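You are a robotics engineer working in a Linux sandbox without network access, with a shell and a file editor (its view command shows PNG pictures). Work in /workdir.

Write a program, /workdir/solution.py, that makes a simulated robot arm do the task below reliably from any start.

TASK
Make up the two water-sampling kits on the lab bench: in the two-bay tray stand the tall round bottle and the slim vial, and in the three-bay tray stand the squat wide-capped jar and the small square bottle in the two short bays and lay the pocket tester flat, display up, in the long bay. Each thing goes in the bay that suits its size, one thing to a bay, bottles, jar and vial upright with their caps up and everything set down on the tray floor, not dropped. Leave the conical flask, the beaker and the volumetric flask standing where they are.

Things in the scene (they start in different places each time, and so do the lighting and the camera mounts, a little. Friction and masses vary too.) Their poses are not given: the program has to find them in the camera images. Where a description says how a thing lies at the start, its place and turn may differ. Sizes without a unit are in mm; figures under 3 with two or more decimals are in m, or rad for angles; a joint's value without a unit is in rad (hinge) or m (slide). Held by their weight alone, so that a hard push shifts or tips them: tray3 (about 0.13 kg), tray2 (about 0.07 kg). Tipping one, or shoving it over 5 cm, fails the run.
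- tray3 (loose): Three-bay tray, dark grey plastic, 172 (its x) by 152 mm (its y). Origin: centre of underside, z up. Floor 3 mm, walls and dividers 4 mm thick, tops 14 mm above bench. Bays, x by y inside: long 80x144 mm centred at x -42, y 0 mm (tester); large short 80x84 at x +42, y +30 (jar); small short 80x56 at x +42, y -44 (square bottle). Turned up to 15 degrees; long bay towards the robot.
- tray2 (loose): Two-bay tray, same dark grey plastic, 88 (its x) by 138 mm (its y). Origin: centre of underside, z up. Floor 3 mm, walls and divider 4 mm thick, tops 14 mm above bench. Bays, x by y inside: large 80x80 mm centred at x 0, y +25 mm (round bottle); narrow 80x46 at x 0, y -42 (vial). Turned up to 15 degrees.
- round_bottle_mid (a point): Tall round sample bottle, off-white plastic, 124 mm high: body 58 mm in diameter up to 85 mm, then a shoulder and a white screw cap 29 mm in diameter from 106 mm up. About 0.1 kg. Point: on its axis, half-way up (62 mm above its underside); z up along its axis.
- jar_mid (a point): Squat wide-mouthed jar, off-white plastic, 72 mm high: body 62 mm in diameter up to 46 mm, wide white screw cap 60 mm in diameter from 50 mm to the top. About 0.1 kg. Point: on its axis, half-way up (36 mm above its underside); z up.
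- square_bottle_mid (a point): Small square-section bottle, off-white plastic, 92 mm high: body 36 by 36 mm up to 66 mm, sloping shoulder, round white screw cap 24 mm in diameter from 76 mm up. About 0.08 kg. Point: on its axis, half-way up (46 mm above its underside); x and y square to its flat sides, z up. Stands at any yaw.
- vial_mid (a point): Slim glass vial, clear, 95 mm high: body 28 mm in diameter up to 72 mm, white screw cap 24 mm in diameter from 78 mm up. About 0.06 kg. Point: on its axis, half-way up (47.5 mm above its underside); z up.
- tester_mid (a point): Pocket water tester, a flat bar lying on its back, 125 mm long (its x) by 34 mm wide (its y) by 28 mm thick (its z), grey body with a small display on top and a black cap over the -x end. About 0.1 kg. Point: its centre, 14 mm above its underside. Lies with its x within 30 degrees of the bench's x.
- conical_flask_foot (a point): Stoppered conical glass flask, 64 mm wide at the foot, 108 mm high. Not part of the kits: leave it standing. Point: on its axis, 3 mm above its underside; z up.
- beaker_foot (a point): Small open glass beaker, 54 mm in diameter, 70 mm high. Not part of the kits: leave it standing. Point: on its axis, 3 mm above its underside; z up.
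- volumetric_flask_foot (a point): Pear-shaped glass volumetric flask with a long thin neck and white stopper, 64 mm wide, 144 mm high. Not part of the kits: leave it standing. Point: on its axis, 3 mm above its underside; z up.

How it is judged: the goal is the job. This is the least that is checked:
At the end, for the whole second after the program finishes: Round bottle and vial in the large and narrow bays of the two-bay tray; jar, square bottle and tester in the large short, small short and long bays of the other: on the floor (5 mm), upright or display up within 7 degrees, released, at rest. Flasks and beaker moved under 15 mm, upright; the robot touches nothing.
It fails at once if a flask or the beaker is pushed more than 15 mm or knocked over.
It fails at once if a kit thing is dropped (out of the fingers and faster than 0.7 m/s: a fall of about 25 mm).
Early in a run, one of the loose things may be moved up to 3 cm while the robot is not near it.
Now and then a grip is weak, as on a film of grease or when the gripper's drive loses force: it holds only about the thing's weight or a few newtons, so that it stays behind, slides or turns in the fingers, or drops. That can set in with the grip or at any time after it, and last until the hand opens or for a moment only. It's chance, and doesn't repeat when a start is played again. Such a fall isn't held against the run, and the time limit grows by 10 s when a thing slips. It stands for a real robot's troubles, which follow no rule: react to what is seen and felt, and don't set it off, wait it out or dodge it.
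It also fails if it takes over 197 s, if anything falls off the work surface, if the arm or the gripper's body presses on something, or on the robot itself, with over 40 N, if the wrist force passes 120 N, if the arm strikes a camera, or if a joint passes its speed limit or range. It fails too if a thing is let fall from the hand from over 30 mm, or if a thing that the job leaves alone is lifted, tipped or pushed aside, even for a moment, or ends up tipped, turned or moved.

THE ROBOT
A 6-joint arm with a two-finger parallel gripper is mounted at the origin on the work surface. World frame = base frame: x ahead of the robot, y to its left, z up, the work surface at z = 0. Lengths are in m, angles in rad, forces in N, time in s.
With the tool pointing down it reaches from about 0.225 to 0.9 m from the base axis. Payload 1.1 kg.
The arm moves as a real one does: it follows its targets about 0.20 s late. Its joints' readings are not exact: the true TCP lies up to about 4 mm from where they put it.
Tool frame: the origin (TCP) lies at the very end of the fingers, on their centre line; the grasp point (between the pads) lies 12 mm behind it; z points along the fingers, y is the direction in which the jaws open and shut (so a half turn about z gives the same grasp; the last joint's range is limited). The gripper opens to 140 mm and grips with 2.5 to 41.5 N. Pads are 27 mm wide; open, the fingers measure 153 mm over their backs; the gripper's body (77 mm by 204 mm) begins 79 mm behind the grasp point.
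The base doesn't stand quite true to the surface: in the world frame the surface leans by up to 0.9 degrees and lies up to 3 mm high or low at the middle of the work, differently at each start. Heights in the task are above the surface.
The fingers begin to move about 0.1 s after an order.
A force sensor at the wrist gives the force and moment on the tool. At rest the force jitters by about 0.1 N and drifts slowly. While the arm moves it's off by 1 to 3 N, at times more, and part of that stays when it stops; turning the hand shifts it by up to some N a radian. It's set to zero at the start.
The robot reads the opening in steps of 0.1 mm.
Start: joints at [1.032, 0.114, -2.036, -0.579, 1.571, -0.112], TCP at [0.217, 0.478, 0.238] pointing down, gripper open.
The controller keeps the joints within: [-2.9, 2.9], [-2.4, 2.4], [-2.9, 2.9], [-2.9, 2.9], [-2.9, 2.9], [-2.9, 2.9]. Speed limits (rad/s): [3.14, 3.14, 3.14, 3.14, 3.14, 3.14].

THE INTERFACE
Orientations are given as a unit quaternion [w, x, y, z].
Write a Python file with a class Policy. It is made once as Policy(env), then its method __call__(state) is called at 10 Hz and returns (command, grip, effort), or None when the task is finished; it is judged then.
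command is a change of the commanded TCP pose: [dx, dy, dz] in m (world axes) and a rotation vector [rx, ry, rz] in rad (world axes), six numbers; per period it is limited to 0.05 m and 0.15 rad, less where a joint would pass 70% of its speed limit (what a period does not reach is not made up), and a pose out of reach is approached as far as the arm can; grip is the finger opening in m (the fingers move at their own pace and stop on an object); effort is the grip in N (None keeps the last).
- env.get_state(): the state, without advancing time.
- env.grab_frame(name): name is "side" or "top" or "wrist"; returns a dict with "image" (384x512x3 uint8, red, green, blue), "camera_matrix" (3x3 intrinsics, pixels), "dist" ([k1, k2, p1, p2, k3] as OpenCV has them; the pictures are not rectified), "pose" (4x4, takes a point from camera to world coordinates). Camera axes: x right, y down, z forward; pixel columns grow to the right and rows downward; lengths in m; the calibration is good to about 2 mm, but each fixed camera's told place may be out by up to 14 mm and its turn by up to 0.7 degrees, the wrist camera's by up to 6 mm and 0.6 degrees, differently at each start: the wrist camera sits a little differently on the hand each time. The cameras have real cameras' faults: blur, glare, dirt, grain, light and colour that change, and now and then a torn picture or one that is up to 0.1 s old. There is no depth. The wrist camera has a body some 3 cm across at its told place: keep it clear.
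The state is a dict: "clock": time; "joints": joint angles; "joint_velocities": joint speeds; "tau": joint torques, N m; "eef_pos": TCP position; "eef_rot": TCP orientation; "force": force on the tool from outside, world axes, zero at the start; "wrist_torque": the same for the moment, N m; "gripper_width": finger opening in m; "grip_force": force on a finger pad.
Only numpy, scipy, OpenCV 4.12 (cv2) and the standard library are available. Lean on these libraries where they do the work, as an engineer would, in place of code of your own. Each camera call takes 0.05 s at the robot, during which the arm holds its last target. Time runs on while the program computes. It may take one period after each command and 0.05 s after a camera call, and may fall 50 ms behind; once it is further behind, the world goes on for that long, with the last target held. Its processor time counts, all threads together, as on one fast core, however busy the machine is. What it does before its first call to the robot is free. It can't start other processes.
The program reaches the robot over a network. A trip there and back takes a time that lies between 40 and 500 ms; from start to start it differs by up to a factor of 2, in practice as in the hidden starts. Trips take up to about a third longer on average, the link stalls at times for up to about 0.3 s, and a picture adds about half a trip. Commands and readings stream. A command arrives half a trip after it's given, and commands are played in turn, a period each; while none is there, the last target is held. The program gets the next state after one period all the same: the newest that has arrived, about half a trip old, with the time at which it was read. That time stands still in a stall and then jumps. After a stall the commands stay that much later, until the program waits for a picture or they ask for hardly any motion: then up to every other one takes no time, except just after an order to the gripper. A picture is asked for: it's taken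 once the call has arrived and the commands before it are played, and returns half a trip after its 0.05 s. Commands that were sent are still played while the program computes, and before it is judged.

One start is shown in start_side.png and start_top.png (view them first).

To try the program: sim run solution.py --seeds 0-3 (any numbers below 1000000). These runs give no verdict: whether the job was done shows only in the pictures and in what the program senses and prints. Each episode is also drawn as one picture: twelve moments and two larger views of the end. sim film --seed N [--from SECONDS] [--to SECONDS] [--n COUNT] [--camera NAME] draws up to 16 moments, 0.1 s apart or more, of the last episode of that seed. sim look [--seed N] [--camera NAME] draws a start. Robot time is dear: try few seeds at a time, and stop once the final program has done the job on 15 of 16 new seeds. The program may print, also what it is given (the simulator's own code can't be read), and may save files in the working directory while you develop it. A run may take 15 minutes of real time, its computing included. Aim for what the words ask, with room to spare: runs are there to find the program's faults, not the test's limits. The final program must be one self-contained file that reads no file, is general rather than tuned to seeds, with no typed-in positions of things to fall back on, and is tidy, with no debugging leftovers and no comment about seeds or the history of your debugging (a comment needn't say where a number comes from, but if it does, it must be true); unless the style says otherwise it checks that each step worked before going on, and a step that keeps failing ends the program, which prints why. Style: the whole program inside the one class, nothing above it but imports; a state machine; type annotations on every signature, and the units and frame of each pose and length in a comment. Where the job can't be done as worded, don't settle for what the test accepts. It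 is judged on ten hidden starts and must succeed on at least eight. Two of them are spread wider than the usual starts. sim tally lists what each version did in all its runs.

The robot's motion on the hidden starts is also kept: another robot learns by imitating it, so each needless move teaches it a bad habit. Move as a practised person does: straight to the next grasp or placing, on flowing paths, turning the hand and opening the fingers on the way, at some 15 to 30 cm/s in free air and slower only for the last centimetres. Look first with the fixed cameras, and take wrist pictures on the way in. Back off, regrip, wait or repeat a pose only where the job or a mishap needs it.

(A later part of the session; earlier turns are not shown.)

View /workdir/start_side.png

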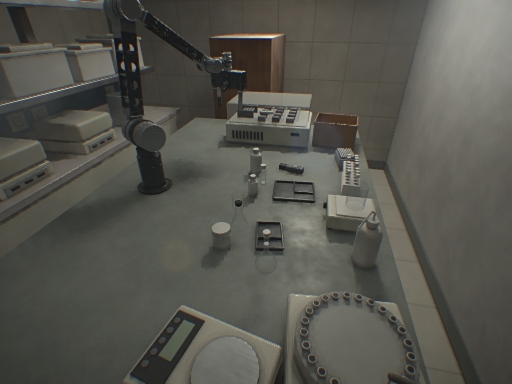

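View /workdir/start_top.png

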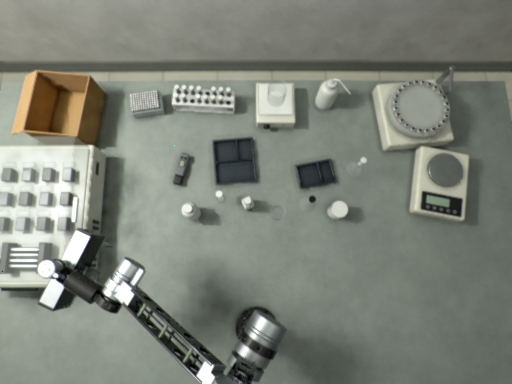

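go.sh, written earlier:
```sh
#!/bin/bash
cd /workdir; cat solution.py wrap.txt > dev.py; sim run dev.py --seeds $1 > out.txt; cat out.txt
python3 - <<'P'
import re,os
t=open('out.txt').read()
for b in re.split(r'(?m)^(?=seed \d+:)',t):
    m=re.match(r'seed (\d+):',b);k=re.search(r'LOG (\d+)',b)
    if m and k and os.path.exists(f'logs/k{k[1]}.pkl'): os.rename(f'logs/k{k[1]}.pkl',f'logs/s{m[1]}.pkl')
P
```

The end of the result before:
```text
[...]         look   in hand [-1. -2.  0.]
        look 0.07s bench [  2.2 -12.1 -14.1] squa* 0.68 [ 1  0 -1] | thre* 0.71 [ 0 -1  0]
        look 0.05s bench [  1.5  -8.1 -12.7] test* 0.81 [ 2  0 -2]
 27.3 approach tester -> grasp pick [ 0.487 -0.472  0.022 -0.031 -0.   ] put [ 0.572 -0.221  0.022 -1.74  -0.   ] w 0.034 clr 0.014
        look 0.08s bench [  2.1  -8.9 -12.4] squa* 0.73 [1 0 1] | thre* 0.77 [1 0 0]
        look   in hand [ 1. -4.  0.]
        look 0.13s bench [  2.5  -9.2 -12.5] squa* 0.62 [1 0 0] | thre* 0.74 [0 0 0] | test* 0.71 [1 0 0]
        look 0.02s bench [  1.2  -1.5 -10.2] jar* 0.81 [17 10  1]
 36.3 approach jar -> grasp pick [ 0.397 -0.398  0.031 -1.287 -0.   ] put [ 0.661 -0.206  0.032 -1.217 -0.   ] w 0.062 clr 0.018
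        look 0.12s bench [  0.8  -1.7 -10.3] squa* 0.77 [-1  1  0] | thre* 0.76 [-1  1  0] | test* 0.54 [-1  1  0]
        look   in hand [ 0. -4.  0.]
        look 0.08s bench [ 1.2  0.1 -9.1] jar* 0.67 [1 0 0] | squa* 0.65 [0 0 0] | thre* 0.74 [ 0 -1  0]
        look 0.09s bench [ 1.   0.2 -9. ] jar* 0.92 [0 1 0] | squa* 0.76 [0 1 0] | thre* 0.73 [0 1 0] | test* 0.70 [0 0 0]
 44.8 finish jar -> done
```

```bash
cd /workdir && wc solution.py && sed -n 1,420p solution.py
```

```bash
cd /workdir && sed -n 421,760p solution.py
```

```bash
cd /workdir && sed -n 761,1200p solution.py
```

```bash
cd /workdir && cat wrap.txt go.sh ed.py ends.py scan.py notes.py; sim tally
```

```text
 1127  8053 66795 solution.py
from dataclasses import dataclass, field, replace
from itertools import permutations
from typing import Any, Callable, Generator, Optional

import cv2
import numpy as np
from scipy.ndimage import maximum_filter
from scipy.optimize import Bounds, LinearConstraint, milp
from scipy.spatial.transform import Rotation


class Policy:
    """Makes up the two water-sampling kits.

    Things are found by matching their outlines to picture edges: first in the fixed cameras, then
    in a wrist picture on the way in to each grasp and each bay. One Kalman filter holds their
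    places, the lean of the bench and the errors of the camera mounts.

    Lengths are in m, angles in rad and forces in N, unless a comment says mm or px.
      pose:  4x4 matrix that takes a point from a thing's, a camera's or the tool's frame to the world.
             A thing's frame has its origin in the middle of its underside, z up.
      place: (x, y, yaw) of a thing on the bench, world frame.
      hand:  (x, y, z, yaw, pitch) of the TCP, world frame. At yaw 0 and pitch 0 the fingers point
             down and tool x is world x; pitch is about the jaw axis, which always stays level.
      grip:  pose of a held thing in the tool frame.

    The program is a state machine. Each state is a generator that yields one command a period and
    returns the name of the next state:
      survey -> choose -> approach -> grasp -> carry -> set_down -> release -> choose ... -> finish,
    with search, slipped and recover for mishaps.
    """

    Command = tuple[np.ndarray, float, float]
    Step = Generator[Command, None, Any]

    PERIOD = 0.1  # s
    TRAVEL_SPEED, CARRY_SPEED, LIFT_SPEED, CREEP_SPEED = 0.28, 0.22, 0.2, 0.011  # m/s
    TURN_SPEED = 1.1  # rad/s
    EFFORT, TOUCH_FORCE, BUMP_FORCE = 18.0, 2.5, 9.0  # N
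    MAX_OPENING, JAW_PLAY = 0.14, 0.02  # m; the play is the opening beyond a thing's width
    LOOK_HEIGHT = 0.165  # m, TCP above the bench for the picture before a grasp; clears every thing
    FLOOR, RIM = 0.003, 0.014  # m, tray floor and wall tops above the bench
    AREA = np.array([[0.23, -0.54], [0.74, 0.54]])  # m, corners of the searched area, world x and y
    REACH = 0.82  # m, things are looked for within this distance of the base axis
    FREE_X, FREE_Y = 0.79, 0.555  # m, world x and y beyond which tall equipment borders the work area
    TOLL = 0.2  # share of an outline that lies on edges by chance
    MAX_TRIES = 5

    # Layout of the filter's state. Bench: world z at the middle of AREA, slopes along world x and y.
    # Mounts: shift and rotation vector in the camera's own frame. The things' places follow.
    BENCH = slice(0, 3)
    MOUNTS = {"wrist": slice(3, 9), "top": slice(9, 15), "side": slice(15, 21)}
    PLACES = 21

    @dataclass
    class Part:
        """A convex piece of a thing; later parts of a thing hide earlier ones."""

        vertices: np.ndarray  # m, (n, 3), thing frame
        bright: float  # weight of its outline where the part is brighter than what is around it
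        dark: float  # the same where it is darker
        opaque: bool = True

    @dataclass
    class Shape:
        """A thing in one attitude, standing or fallen over."""

        parts: list
        prisms: np.ndarray  # m, rows of (half x, half y, corner radius, top), thing frame
        yaws: np.ndarray  # yaws to try when its turn is unknown
        threshold: float  # least quality of a match in a wrist picture
        grasps: tuple = ()  # rows of (x, z, yaw, pitch, width, cost): TCP in the standing thing's frame
        turns: int = 1  # how many times each grasp repeats in a full turn about z
        far_parts: tuple = ()  # how it looks to the fixed cameras, if that differs
        flat: bool = False  # low enough for other things to hide much of it
        rest: np.ndarray = field(default_factory=lambda: np.eye(4))  # the standing frame's pose in this one

    @dataclass(eq=False)
    class Thing:
        name: str
        standing: "Policy.Shape"
        tray: str = ""
        bay: tuple = ()  # (x, y, yaw) of its bay, tray frame
        slack: tuple = ()  # m, how far it can stand off the middle of its bay along the tray's x and y
        turns: int = 1  # how many ways round it fits its bay
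        fallen: Optional["Policy.Shape"] = None
        shape: Optional["Policy.Shape"] = None  # its present attitude
        slot: slice = field(default_factory=lambda: slice(0))  # of its place in the filter
        known: bool = False  # that place means something
        seen: bool = False  # the wrist camera has confirmed it
        trust: int = 0  # sightings at that place; with two it is not looked for elsewhere
        loose: bool = False  # it got away from the fingers, so it may have fallen over or onto a tray
        packed: bool = False
        tries: int = 0

    @dataclass
    class View:
        """An undistorted picture, as edge fields."""

        camera: str
        matrix: np.ndarray  # intrinsics, px
        told: np.ndarray  # camera pose as told
        pose: np.ndarray  # camera pose with the mount's error taken out
        gradient: np.ndarray  # grey levels per px
        fine: np.ndarray  # gradient scaled to unit length at clear edges, and 1 where nothing hides the scene
        coarse: np.ndarray  # the same, blurred for a wide search

    @dataclass
    class Match:
        """A thing at a place, as a picture suggests it."""

        thing: "Policy.Thing"
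        place: np.ndarray
        quality: float  # share of the outline in sight that lies on edges
        shown: float  # share of the outline that is in sight
        worth: float  # evidence for it

    @dataclass
    class Plan:
        grip: np.ndarray
        width: float  # m, of the thing between the pads
        pick: np.ndarray  # hand
        put: np.ndarray  # hand
        clearance: float  # m, least distance of the hand from other things

    def __init__(self, env: Any) -> None:
        cv2.setNumThreads(1)
        self.env = env
        self.things = {thing.name: thing for thing in self._catalogue()}
        self.kit = [thing for thing in self.things.values() if thing.tray]
        for i, thing in enumerate(self.things.values()):
            thing.shape, thing.slot = thing.standing, slice(self.PLACES + 3 * i, self.PLACES + 3 * i + 3)
        spread = [0.002, 0.008, 0.008] + [0.003] * 3 + [0.004] * 3 + ([0.008] * 3 + [0.007] * 3) * 2
        spread += [0.05, 0.05, 0.3] * len(self.things)
        self.mean, self.cov = np.zeros(len(spread)), np.diag(np.square(spread))
        self.state: dict = {}
        self.wrist_mount = np.eye(4)  # told pose of the wrist camera in the tool frame
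        self.hand, self.opening = np.zeros(5), self.MAX_OPENING  # as last commanded
        self.target: Optional[Policy.Thing] = None
        self.plan: Optional[Policy.Plan] = None
        self.holding = False
        self.placings = 0  # tries at the bay with the thing now held
        self.machine = self._run()

    def __call__(self, state: dict) -> Optional[Command]:
        self.state = state
        return next(self.machine, None)

    # ---------------------------------------------------------------- states

    def _run(self) -> Step:
        states = {"survey": self._survey, "choose": self._choose, "search": self._search,
                  "approach": self._approach, "grasp": self._grasp, "carry": self._carry,
                  "set_down": self._set_down, "release": self._release, "slipped": self._slipped,
                  "recover": self._recover, "finish": self._finish}
        name = "survey"
        while name in states:
            name = yield from states[name]()

    def _survey(self) -> Step:
        """Find the wrist camera's mount from the fingers, and the things with the fixed cameras."""
        yield from ()
        self.hand = self._hand_of(self._measured_pose())
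        self._calibrate_wrist(self._view("wrist"))
        self._find_from_afar(self._view("top", 2), self._view("side", 2))
        return "choose"

    def _choose(self) -> Step:
        """Decide which thing to pack next."""
        yield from ()
        left = [thing for thing in self.kit if not thing.packed]
        if not left:
            return "finish"
        ready = [thing for thing in left if thing.known and self.things[thing.tray].known]
        self.target = self._best_first(ready) if ready else left[0]
        return "approach" if ready else "search"

    def _search(self) -> Step:
        """Fly over the bench until the wrist camera finds the target or its tray, whichever is missing."""
        wanted = self.things[self.target.tray] if self.holding or self.target.known else self.target
        self.target.tries += 1
        for xs, ys in (((0.56,), (-0.3, 0, 0.3)), ((0.42,), (-0.36, -0.12, 0.12, 0.36))):  # world frame
            lookouts = [np.array([x, y, 0.28, 0, 0]) for x in xs for y in ys]
            while lookouts and not wanted.known and self.target.tries <= self.MAX_TRIES:
                lookouts.sort(key=lambda hand: np.linalg.norm(hand[:2] - self.hand[:2]))
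                yield from self._travel(lookouts.pop(0), 0.03, opening=None if self.holding else self.MAX_OPENING)
                yield from self._look()
        if not wanted.known:
            return self._give_up(f"the {wanted.name} is not to be found")
        return "carry" if self.holding else "choose"

    def _approach(self) -> Step:
        """Fly to above the target, turning and opening the hand on the way, and see where it really is."""
        thing = self.target
        thing.tries += 1
        if thing.tries > 2 * self.MAX_TRIES:
            return self._give_up(f"the {thing.name} is still not packed after {thing.tries - 1} tries")
        self.plan = self._plan(thing)
        expected = self.mean[thing.slot].copy()
        above = np.r_[expected[:2], self._bench(expected) + self.LOOK_HEIGHT, self.plan.pick[3], 0]
        yield from self._travel(above, 0.03, opening=self._play(self.plan.width))
        if thing not in (yield from self._look()):
            if thing not in (yield from self._look()):
                thing.known, thing.seen, thing.trust = False, False, 0
                return "choose"
        if self._in_bay(thing):
            thing.packed, thing.loose = True, False
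            return "choose"
        moved = np.linalg.norm(self.mean[thing.slot][:2] - expected[:2])
        if moved > (0.006 if thing.shape is thing.fallen else 0.06):  # seen from askew, or still rolling
            return "approach"
        self.plan = self._plan(thing)
        others = [other for other in self.kit if other.known and not other.packed and self.things[other.tray].known]
        if self.plan.clearance < 0.006 and self._best_first(others) is not thing:
            return "choose"
        if self.plan.clearance < -0.003:
            return self._give_up(f"there is no room for the hand to move the {thing.name}")
        return "grasp"

    def _grasp(self) -> Step:
        """Sink around the target and close; the width and the grip force tell whether that worked."""
        plan = self.plan
        self.opening = self._play(plan.width)
        if not (yield from self._travel(plan.pick, 0.003, alarm=self._bump_alarm())):
            return "recover"
        yield from self._wait(lambda: self._lag() < 0.025, 0.6)
        for _ in range(2):
            self.opening = 0.0
            firm = yield from self._wait(lambda: self.state["grip_force"] > 0.6 * self.EFFORT, 1.2)
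            if abs(self.state["gripper_width"] - plan.width) > 0.005:
                break
            if firm:
                plan.width, self.holding, self.placings = self.state["gripper_width"], True, 0
                return "carry"
            yield from self._open(plan.width)
        return "recover"

    def _carry(self) -> Step:
        """Carry the thing to above its bay; see where the tray really is and how the thing hangs."""
        thing, tray = self.target, self.things[self.target.tray]
        self.placings += 1
        if self.placings > self.MAX_TRIES:
            return self._give_up(f"the {thing.name} cannot be brought into its bay")
        above = self._best_put() + [0, 0, 0.06 * min(self.placings, 3), 0, 0]
        # Rise clear of the thing's top first, so that the fingers cannot drag it over if it stays behind.
        top = self._solids(thing)[:, 6].max() + 0.004 if self.placings == 1 else -1.0
        if not (yield from self._travel(above, 0.03, leave=top, stay_high=True, alarm=self._slip_alarm)):
            return "slipped"
        found = yield from self._look()
        if self._slip_alarm():
            return "slipped"
        if tray not in found and self.placings < 3:
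            return "carry"
        if tray not in found and not tray.seen:
            tray.known = False
            return "search"
        self.plan.put = self._best_put()
        return "set_down"

    def _set_down(self) -> Step:
        """Lower the thing into its bay, the last millimetres slowly, until the floor is felt."""
        put, bumped = self.plan.put, self._bump_alarm()
        yield from self._travel(put + [0, 0, 0.003, 0, 0], 0.003, alarm=lambda: bumped() or self._slip_alarm())
        forces = []
        while not (bumped() or self._slip_alarm()) and self.hand[2] > put[2] - 0.016:
            if self._lag() < 0.012:
                forces.append(self.state["force"][2])
                if forces[-1] - np.median(forces) > self.TOUCH_FORCE:
                    break
            yield self._command(self.hand - [0, 0, self.CREEP_SPEED * self.PERIOD, 0, 0])
        if self._slip_alarm():
            return "slipped"
        height = self.state["eef_pos"][2]
        yield self._command(np.r_[self.hand[:2], max(height - 0.001, self.hand[2]), self.hand[3:]])
        on_wall = height - put[2] > 0.75 * (self.RIM - self.FLOOR)
        return "carry" if on_wall and self.placings < 3 else "release"

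    def _release(self) -> Step:
        """Let go, and see that the thing stays in its bay."""
        thing = self.target
        yield from self._open(self.plan.width)
        pose = self._measured_pose() @ self.plan.grip
        self._reset(thing, np.r_[pose[:2, 3], np.arctan2(pose[1, 0], pose[0, 0])], 0.003)
        self.holding, thing.packed, thing.loose, thing.shape = False, True, False, thing.standing
        if thing in (yield from self._look()) and self._in_bay(thing):
            return "choose"
        thing.packed, thing.loose = False, True
        return "approach"

    def _slipped(self) -> Step:
        """The fingers have closed further: the thing is gone, or has slid down and hangs by its cap."""
        thing, plan = self.target, self.plan
        self._reset(thing, np.r_[self.state["eef_pos"][:2], self.mean[thing.slot][2]], 0.03)
        width = np.inf
        while width - self.state["gripper_width"] > 0.0005:
            width = self.state["gripper_width"]
            yield from self._wait(lambda: False, 0.3)
        if width < 0.015:
            print(f"The {thing.name} slipped out of the fingers.")
            return "recover"
        print(f"The {thing.name} slid in the fingers.")
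        plan.width = width
        if not thing.shape.flat:
            plan.grip[2, 3] = max(plan.grip[2, 3], thing.standing.prisms[:, 3].max() - 0.025)
        yield from self._look()
        return "carry"

    def _recover(self) -> Step:
        """Open the empty hand and look for the thing afresh."""
        thing = self.target
        yield from self._open(max(self.plan.width, self.state["gripper_width"]))
        self.holding, thing.loose, thing.seen, thing.trust = False, True, False, 0
        return "approach"

    def _finish(self) -> Step:
        """Lift the hand clear and check the kit things below it."""
        yield from self._travel(np.r_[self.hand[:2], self._bench(self.hand) + self.LOOK_HEIGHT, self.hand[3:]], 0.0)
        found = yield from self._look()
        for thing in self.kit:
            if thing in found and not self._in_bay(thing):
                thing.packed, thing.loose = False, True
                return "choose"
        print("Both kits are made up.")
        return "done"

    @staticmethod
    def _give_up(reason: str) -> str:
        print(f"Stopped: {reason}.")
        return "failed"

    def _slip_alarm(self) -> bool:
        return self.state["gripper_width"] < self.plan.width - 0.0025

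    def _bump_alarm(self) -> Callable[[], bool]:
        """A test for whether something pushes the hand up harder than it does now."""
        before = self.state["force"][2]
        return lambda: self.state["force"][2] - before > self.BUMP_FORCE

    # ---------------------------------------------------------------- the things

    @classmethod
    def _catalogue(cls) -> list[Thing]:
        """Shapes, grasps and bays. Parts and prisms are written in mm, in the thing's frame."""
        part, box, shape, thing, no_yaw = cls.Part, cls._box, cls.Shape, cls.Thing, np.zeros(1)

        def lathe(*rings: tuple, at: tuple = (0, 0)) -> np.ndarray:  # rings of (radius, height)
            angles = np.linspace(0, 2 * np.pi, 24, endpoint=False)
            return 1e-3 * np.array([[at[0] + r * np.cos(a), at[1] + r * np.sin(a), z]
                                    for r, z in rings for a in angles])

        def prisms(*rows: tuple) -> np.ndarray:
            return 1e-3 * np.array(rows, float)

        def from_above(*rows: tuple) -> tuple:  # rows of (z in mm, width in mm, cost)
            return tuple((0, 1e-3 * z, 0, 0, 1e-3 * width, cost) for z, width, cost in rows)

        def tray(name: str, x: float, y: float, *bays: tuple) -> Policy.Thing:  # half sizes over the lip
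            near = [part(box((-x, x), (-y, y), (12, 14)), 0.2, 0.6), *(part(box(*b, (14,)), -0.5, 1) for b in bays)]
            far = (part(box((-x, x), (-y, y), (8, 14)), -0.3, 1), *(part(box(*b, (14,)), 0.3, 0.4) for b in bays))
            yaws = np.radians(np.arange(-24, 25, 6))
            return thing(name, shape(near, prisms((x, y, 0, 14)), yaws, 0.48, far_parts=far, flat=True))

        def bottle(name: str, standing: Policy.Shape, *bay: Any) -> Policy.Thing:
            return thing(name, standing, *bay, standing.turns, cls._on_its_side(standing))

        buttons = [part(lathe((4.8, 28), at=(43.2, y)), 0, 1) for y in (-7, 7)]
        across = [(x, z, yaw, pitch, 0.034, 3 * (z - 0.008) + 2 * abs(x) + 0.25 * abs(pitch))
                  for x, z, tilt in [(0, 0.008, 0), (0, 0.015, 0), (0.02, 0.012, 0), (-0.014, 0.012, 0),
                                     (0, 0.012, 0.3), (0.02, 0.012, 0.5), (-0.014, 0.012, 0.5)]
                  for pitch in {tilt, -tilt} for yaw in (0, np.pi)]
        lengthwise = [(0, 0.014, yaw, 0, 0.125, 0.3) for yaw in (-np.pi / 2, np.pi / 2)]
        tester = shape(
            [part(box((-28, 60), (-16.5, 16.5), (3, 25)), 0.2, 0.2),
             part(box((-61.6, -27.3), (-15.5, 15.5), (25,)), 0, 0.6),
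             part(box((5.7, 34.3), (-11.1, 11.1), (28,)), -0.5, 1),
             part(box((8.4, 31.6), (-8.3, 8.3), (28,)), 1, -0.5), *buttons],
            prisms((62.5, 17, 0, 28)), np.radians(np.arange(0, 360, 12)), 0.45, (*across, *lengthwise), flat=True,
            far_parts=(part(box((-28, 61), (-16.5, 16.5), (2, 26)), 0.3, 0.6),
                       part(box((-62.5, -27.5), (-16, 16), (2, 26)), 0, 1),
                       part(box((8, 32), (-9, 9), (28,)), 1.5, 0), *buttons))
        round_bottle = shape(
            [part(lathe((28, 0), (29, 3), (29, 85), (25, 94), (14, 103)), 1, 0.6),
             part(lathe((14.5, 106), (14.5, 124)), 0.5, 0.3), part(lathe((14.5, 124)), 1, 0.3)],
            prisms((0, 0, 29, 98), (0, 0, 15, 124)), no_yaw, 0.45, from_above((55, 58, 0), (106, 29, 0.2)), 24)
        jar = shape(
            [part(lathe((30, 0), (31, 3), (31, 46), (30, 72)), 1, 0.6), part(lathe((30, 72)), 1, 0.2)],
            prisms((0, 0, 31, 72)), no_yaw, 0.5, from_above((26, 62, 0), (50, 60, 0.12)), 24)
        square_bottle = shape(
            [part(np.vstack([box((-18, 18), (-16, 16), (1, 65)), box((-16, 16), (-18, 18), (1, 65))]), 1, 0.6),
             part(lathe((12, 76), (12, 92)), 0.5, 0.3), part(lathe((12, 92)), 1, 0.3)],
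            prisms((18, 18, 0, 72), (0, 0, 12, 92)), np.radians(np.arange(0, 90, 22.5)), 0.45,
            from_above((35, 36, 0), (48, 36, 0.07), (76, 24, 0.25)), 4)
        vial = shape(
            [part(lathe((14, 0), (14, 72)), 0.3, 0.3, False), part(lathe((12.3, 2), (12.3, 5)), 1, 0),
             part(lathe((12, 78), (12, 95)), 0.5, 0.3), part(lathe((12, 95)), 1, 0.2)],
            prisms((0, 0, 14, 95)), no_yaw, 0.45, from_above((42, 28, 0), (55, 28, 0.07), (77, 24, 0.2)), 24)
        conical_flask = shape(
            [part(lathe((30, 0), (32, 5), (13, 75)), 0.3, 0.3, False), part(lathe((11.3, 96), (12.4, 108)), 0, 2)],
            prisms((0, 0, 32, 25), (0, 0, 26, 55), (0, 0, 16, 108)), no_yaw, 0.5)
        volumetric_flask = shape(
            [part(lathe((20, 0), (29, 12), (32, 28), (28, 44), (10, 68)), 0.4, 0.4, False),
             part(lathe((8, 102)), 0.5, 0), part(lathe((9.5, 134), (10.7, 144)), 1.5, 0)],
            prisms((0, 0, 32, 58), (0, 0, 13, 144)), no_yaw, 0.45)
        beaker = shape(
            [part(lathe((24, 0), (25, 66)), 0.2, 0.2, False),
             part(lathe((26.8, 70)), 1, -1, False), part(lathe((23.7, 70)), -1, 1, False)],
            prisms((0, 0, 28, 70)), no_yaw, 0.3)
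        return [
            tray("three-bay tray", 90, 80, ((-82, -2), (-72, 72)), ((2, 82), (-12, 72)), ((2, 82), (-72, -16))),
            tray("two-bay tray", 48, 73, ((-40, 40), (-15, 65)), ((-40, 40), (-65, -19))),
            thing("tester", tester, "three-bay tray", (-0.042, 0, np.pi / 2), (0.023, 0.0095), 2),
            bottle("jar", jar, "three-bay tray", (0.042, 0.03, 0), (0.009, 0.011)),
            bottle("square bottle", square_bottle, "three-bay tray", (0.042, -0.044, 0), (0.022, 0.01)),
            bottle("round bottle", round_bottle, "two-bay tray", (0, 0.025, 0), (0.011, 0.011)),
            bottle("vial", vial, "two-bay tray", (0, -0.042, 0), (0.026, 0.009)),
            thing("conical flask", conical_flask), thing("volumetric flask", volumetric_flask), thing("beaker", beaker),
        ]

    @classmethod
    def _on_its_side(cls, standing: Shape) -> Shape:
```

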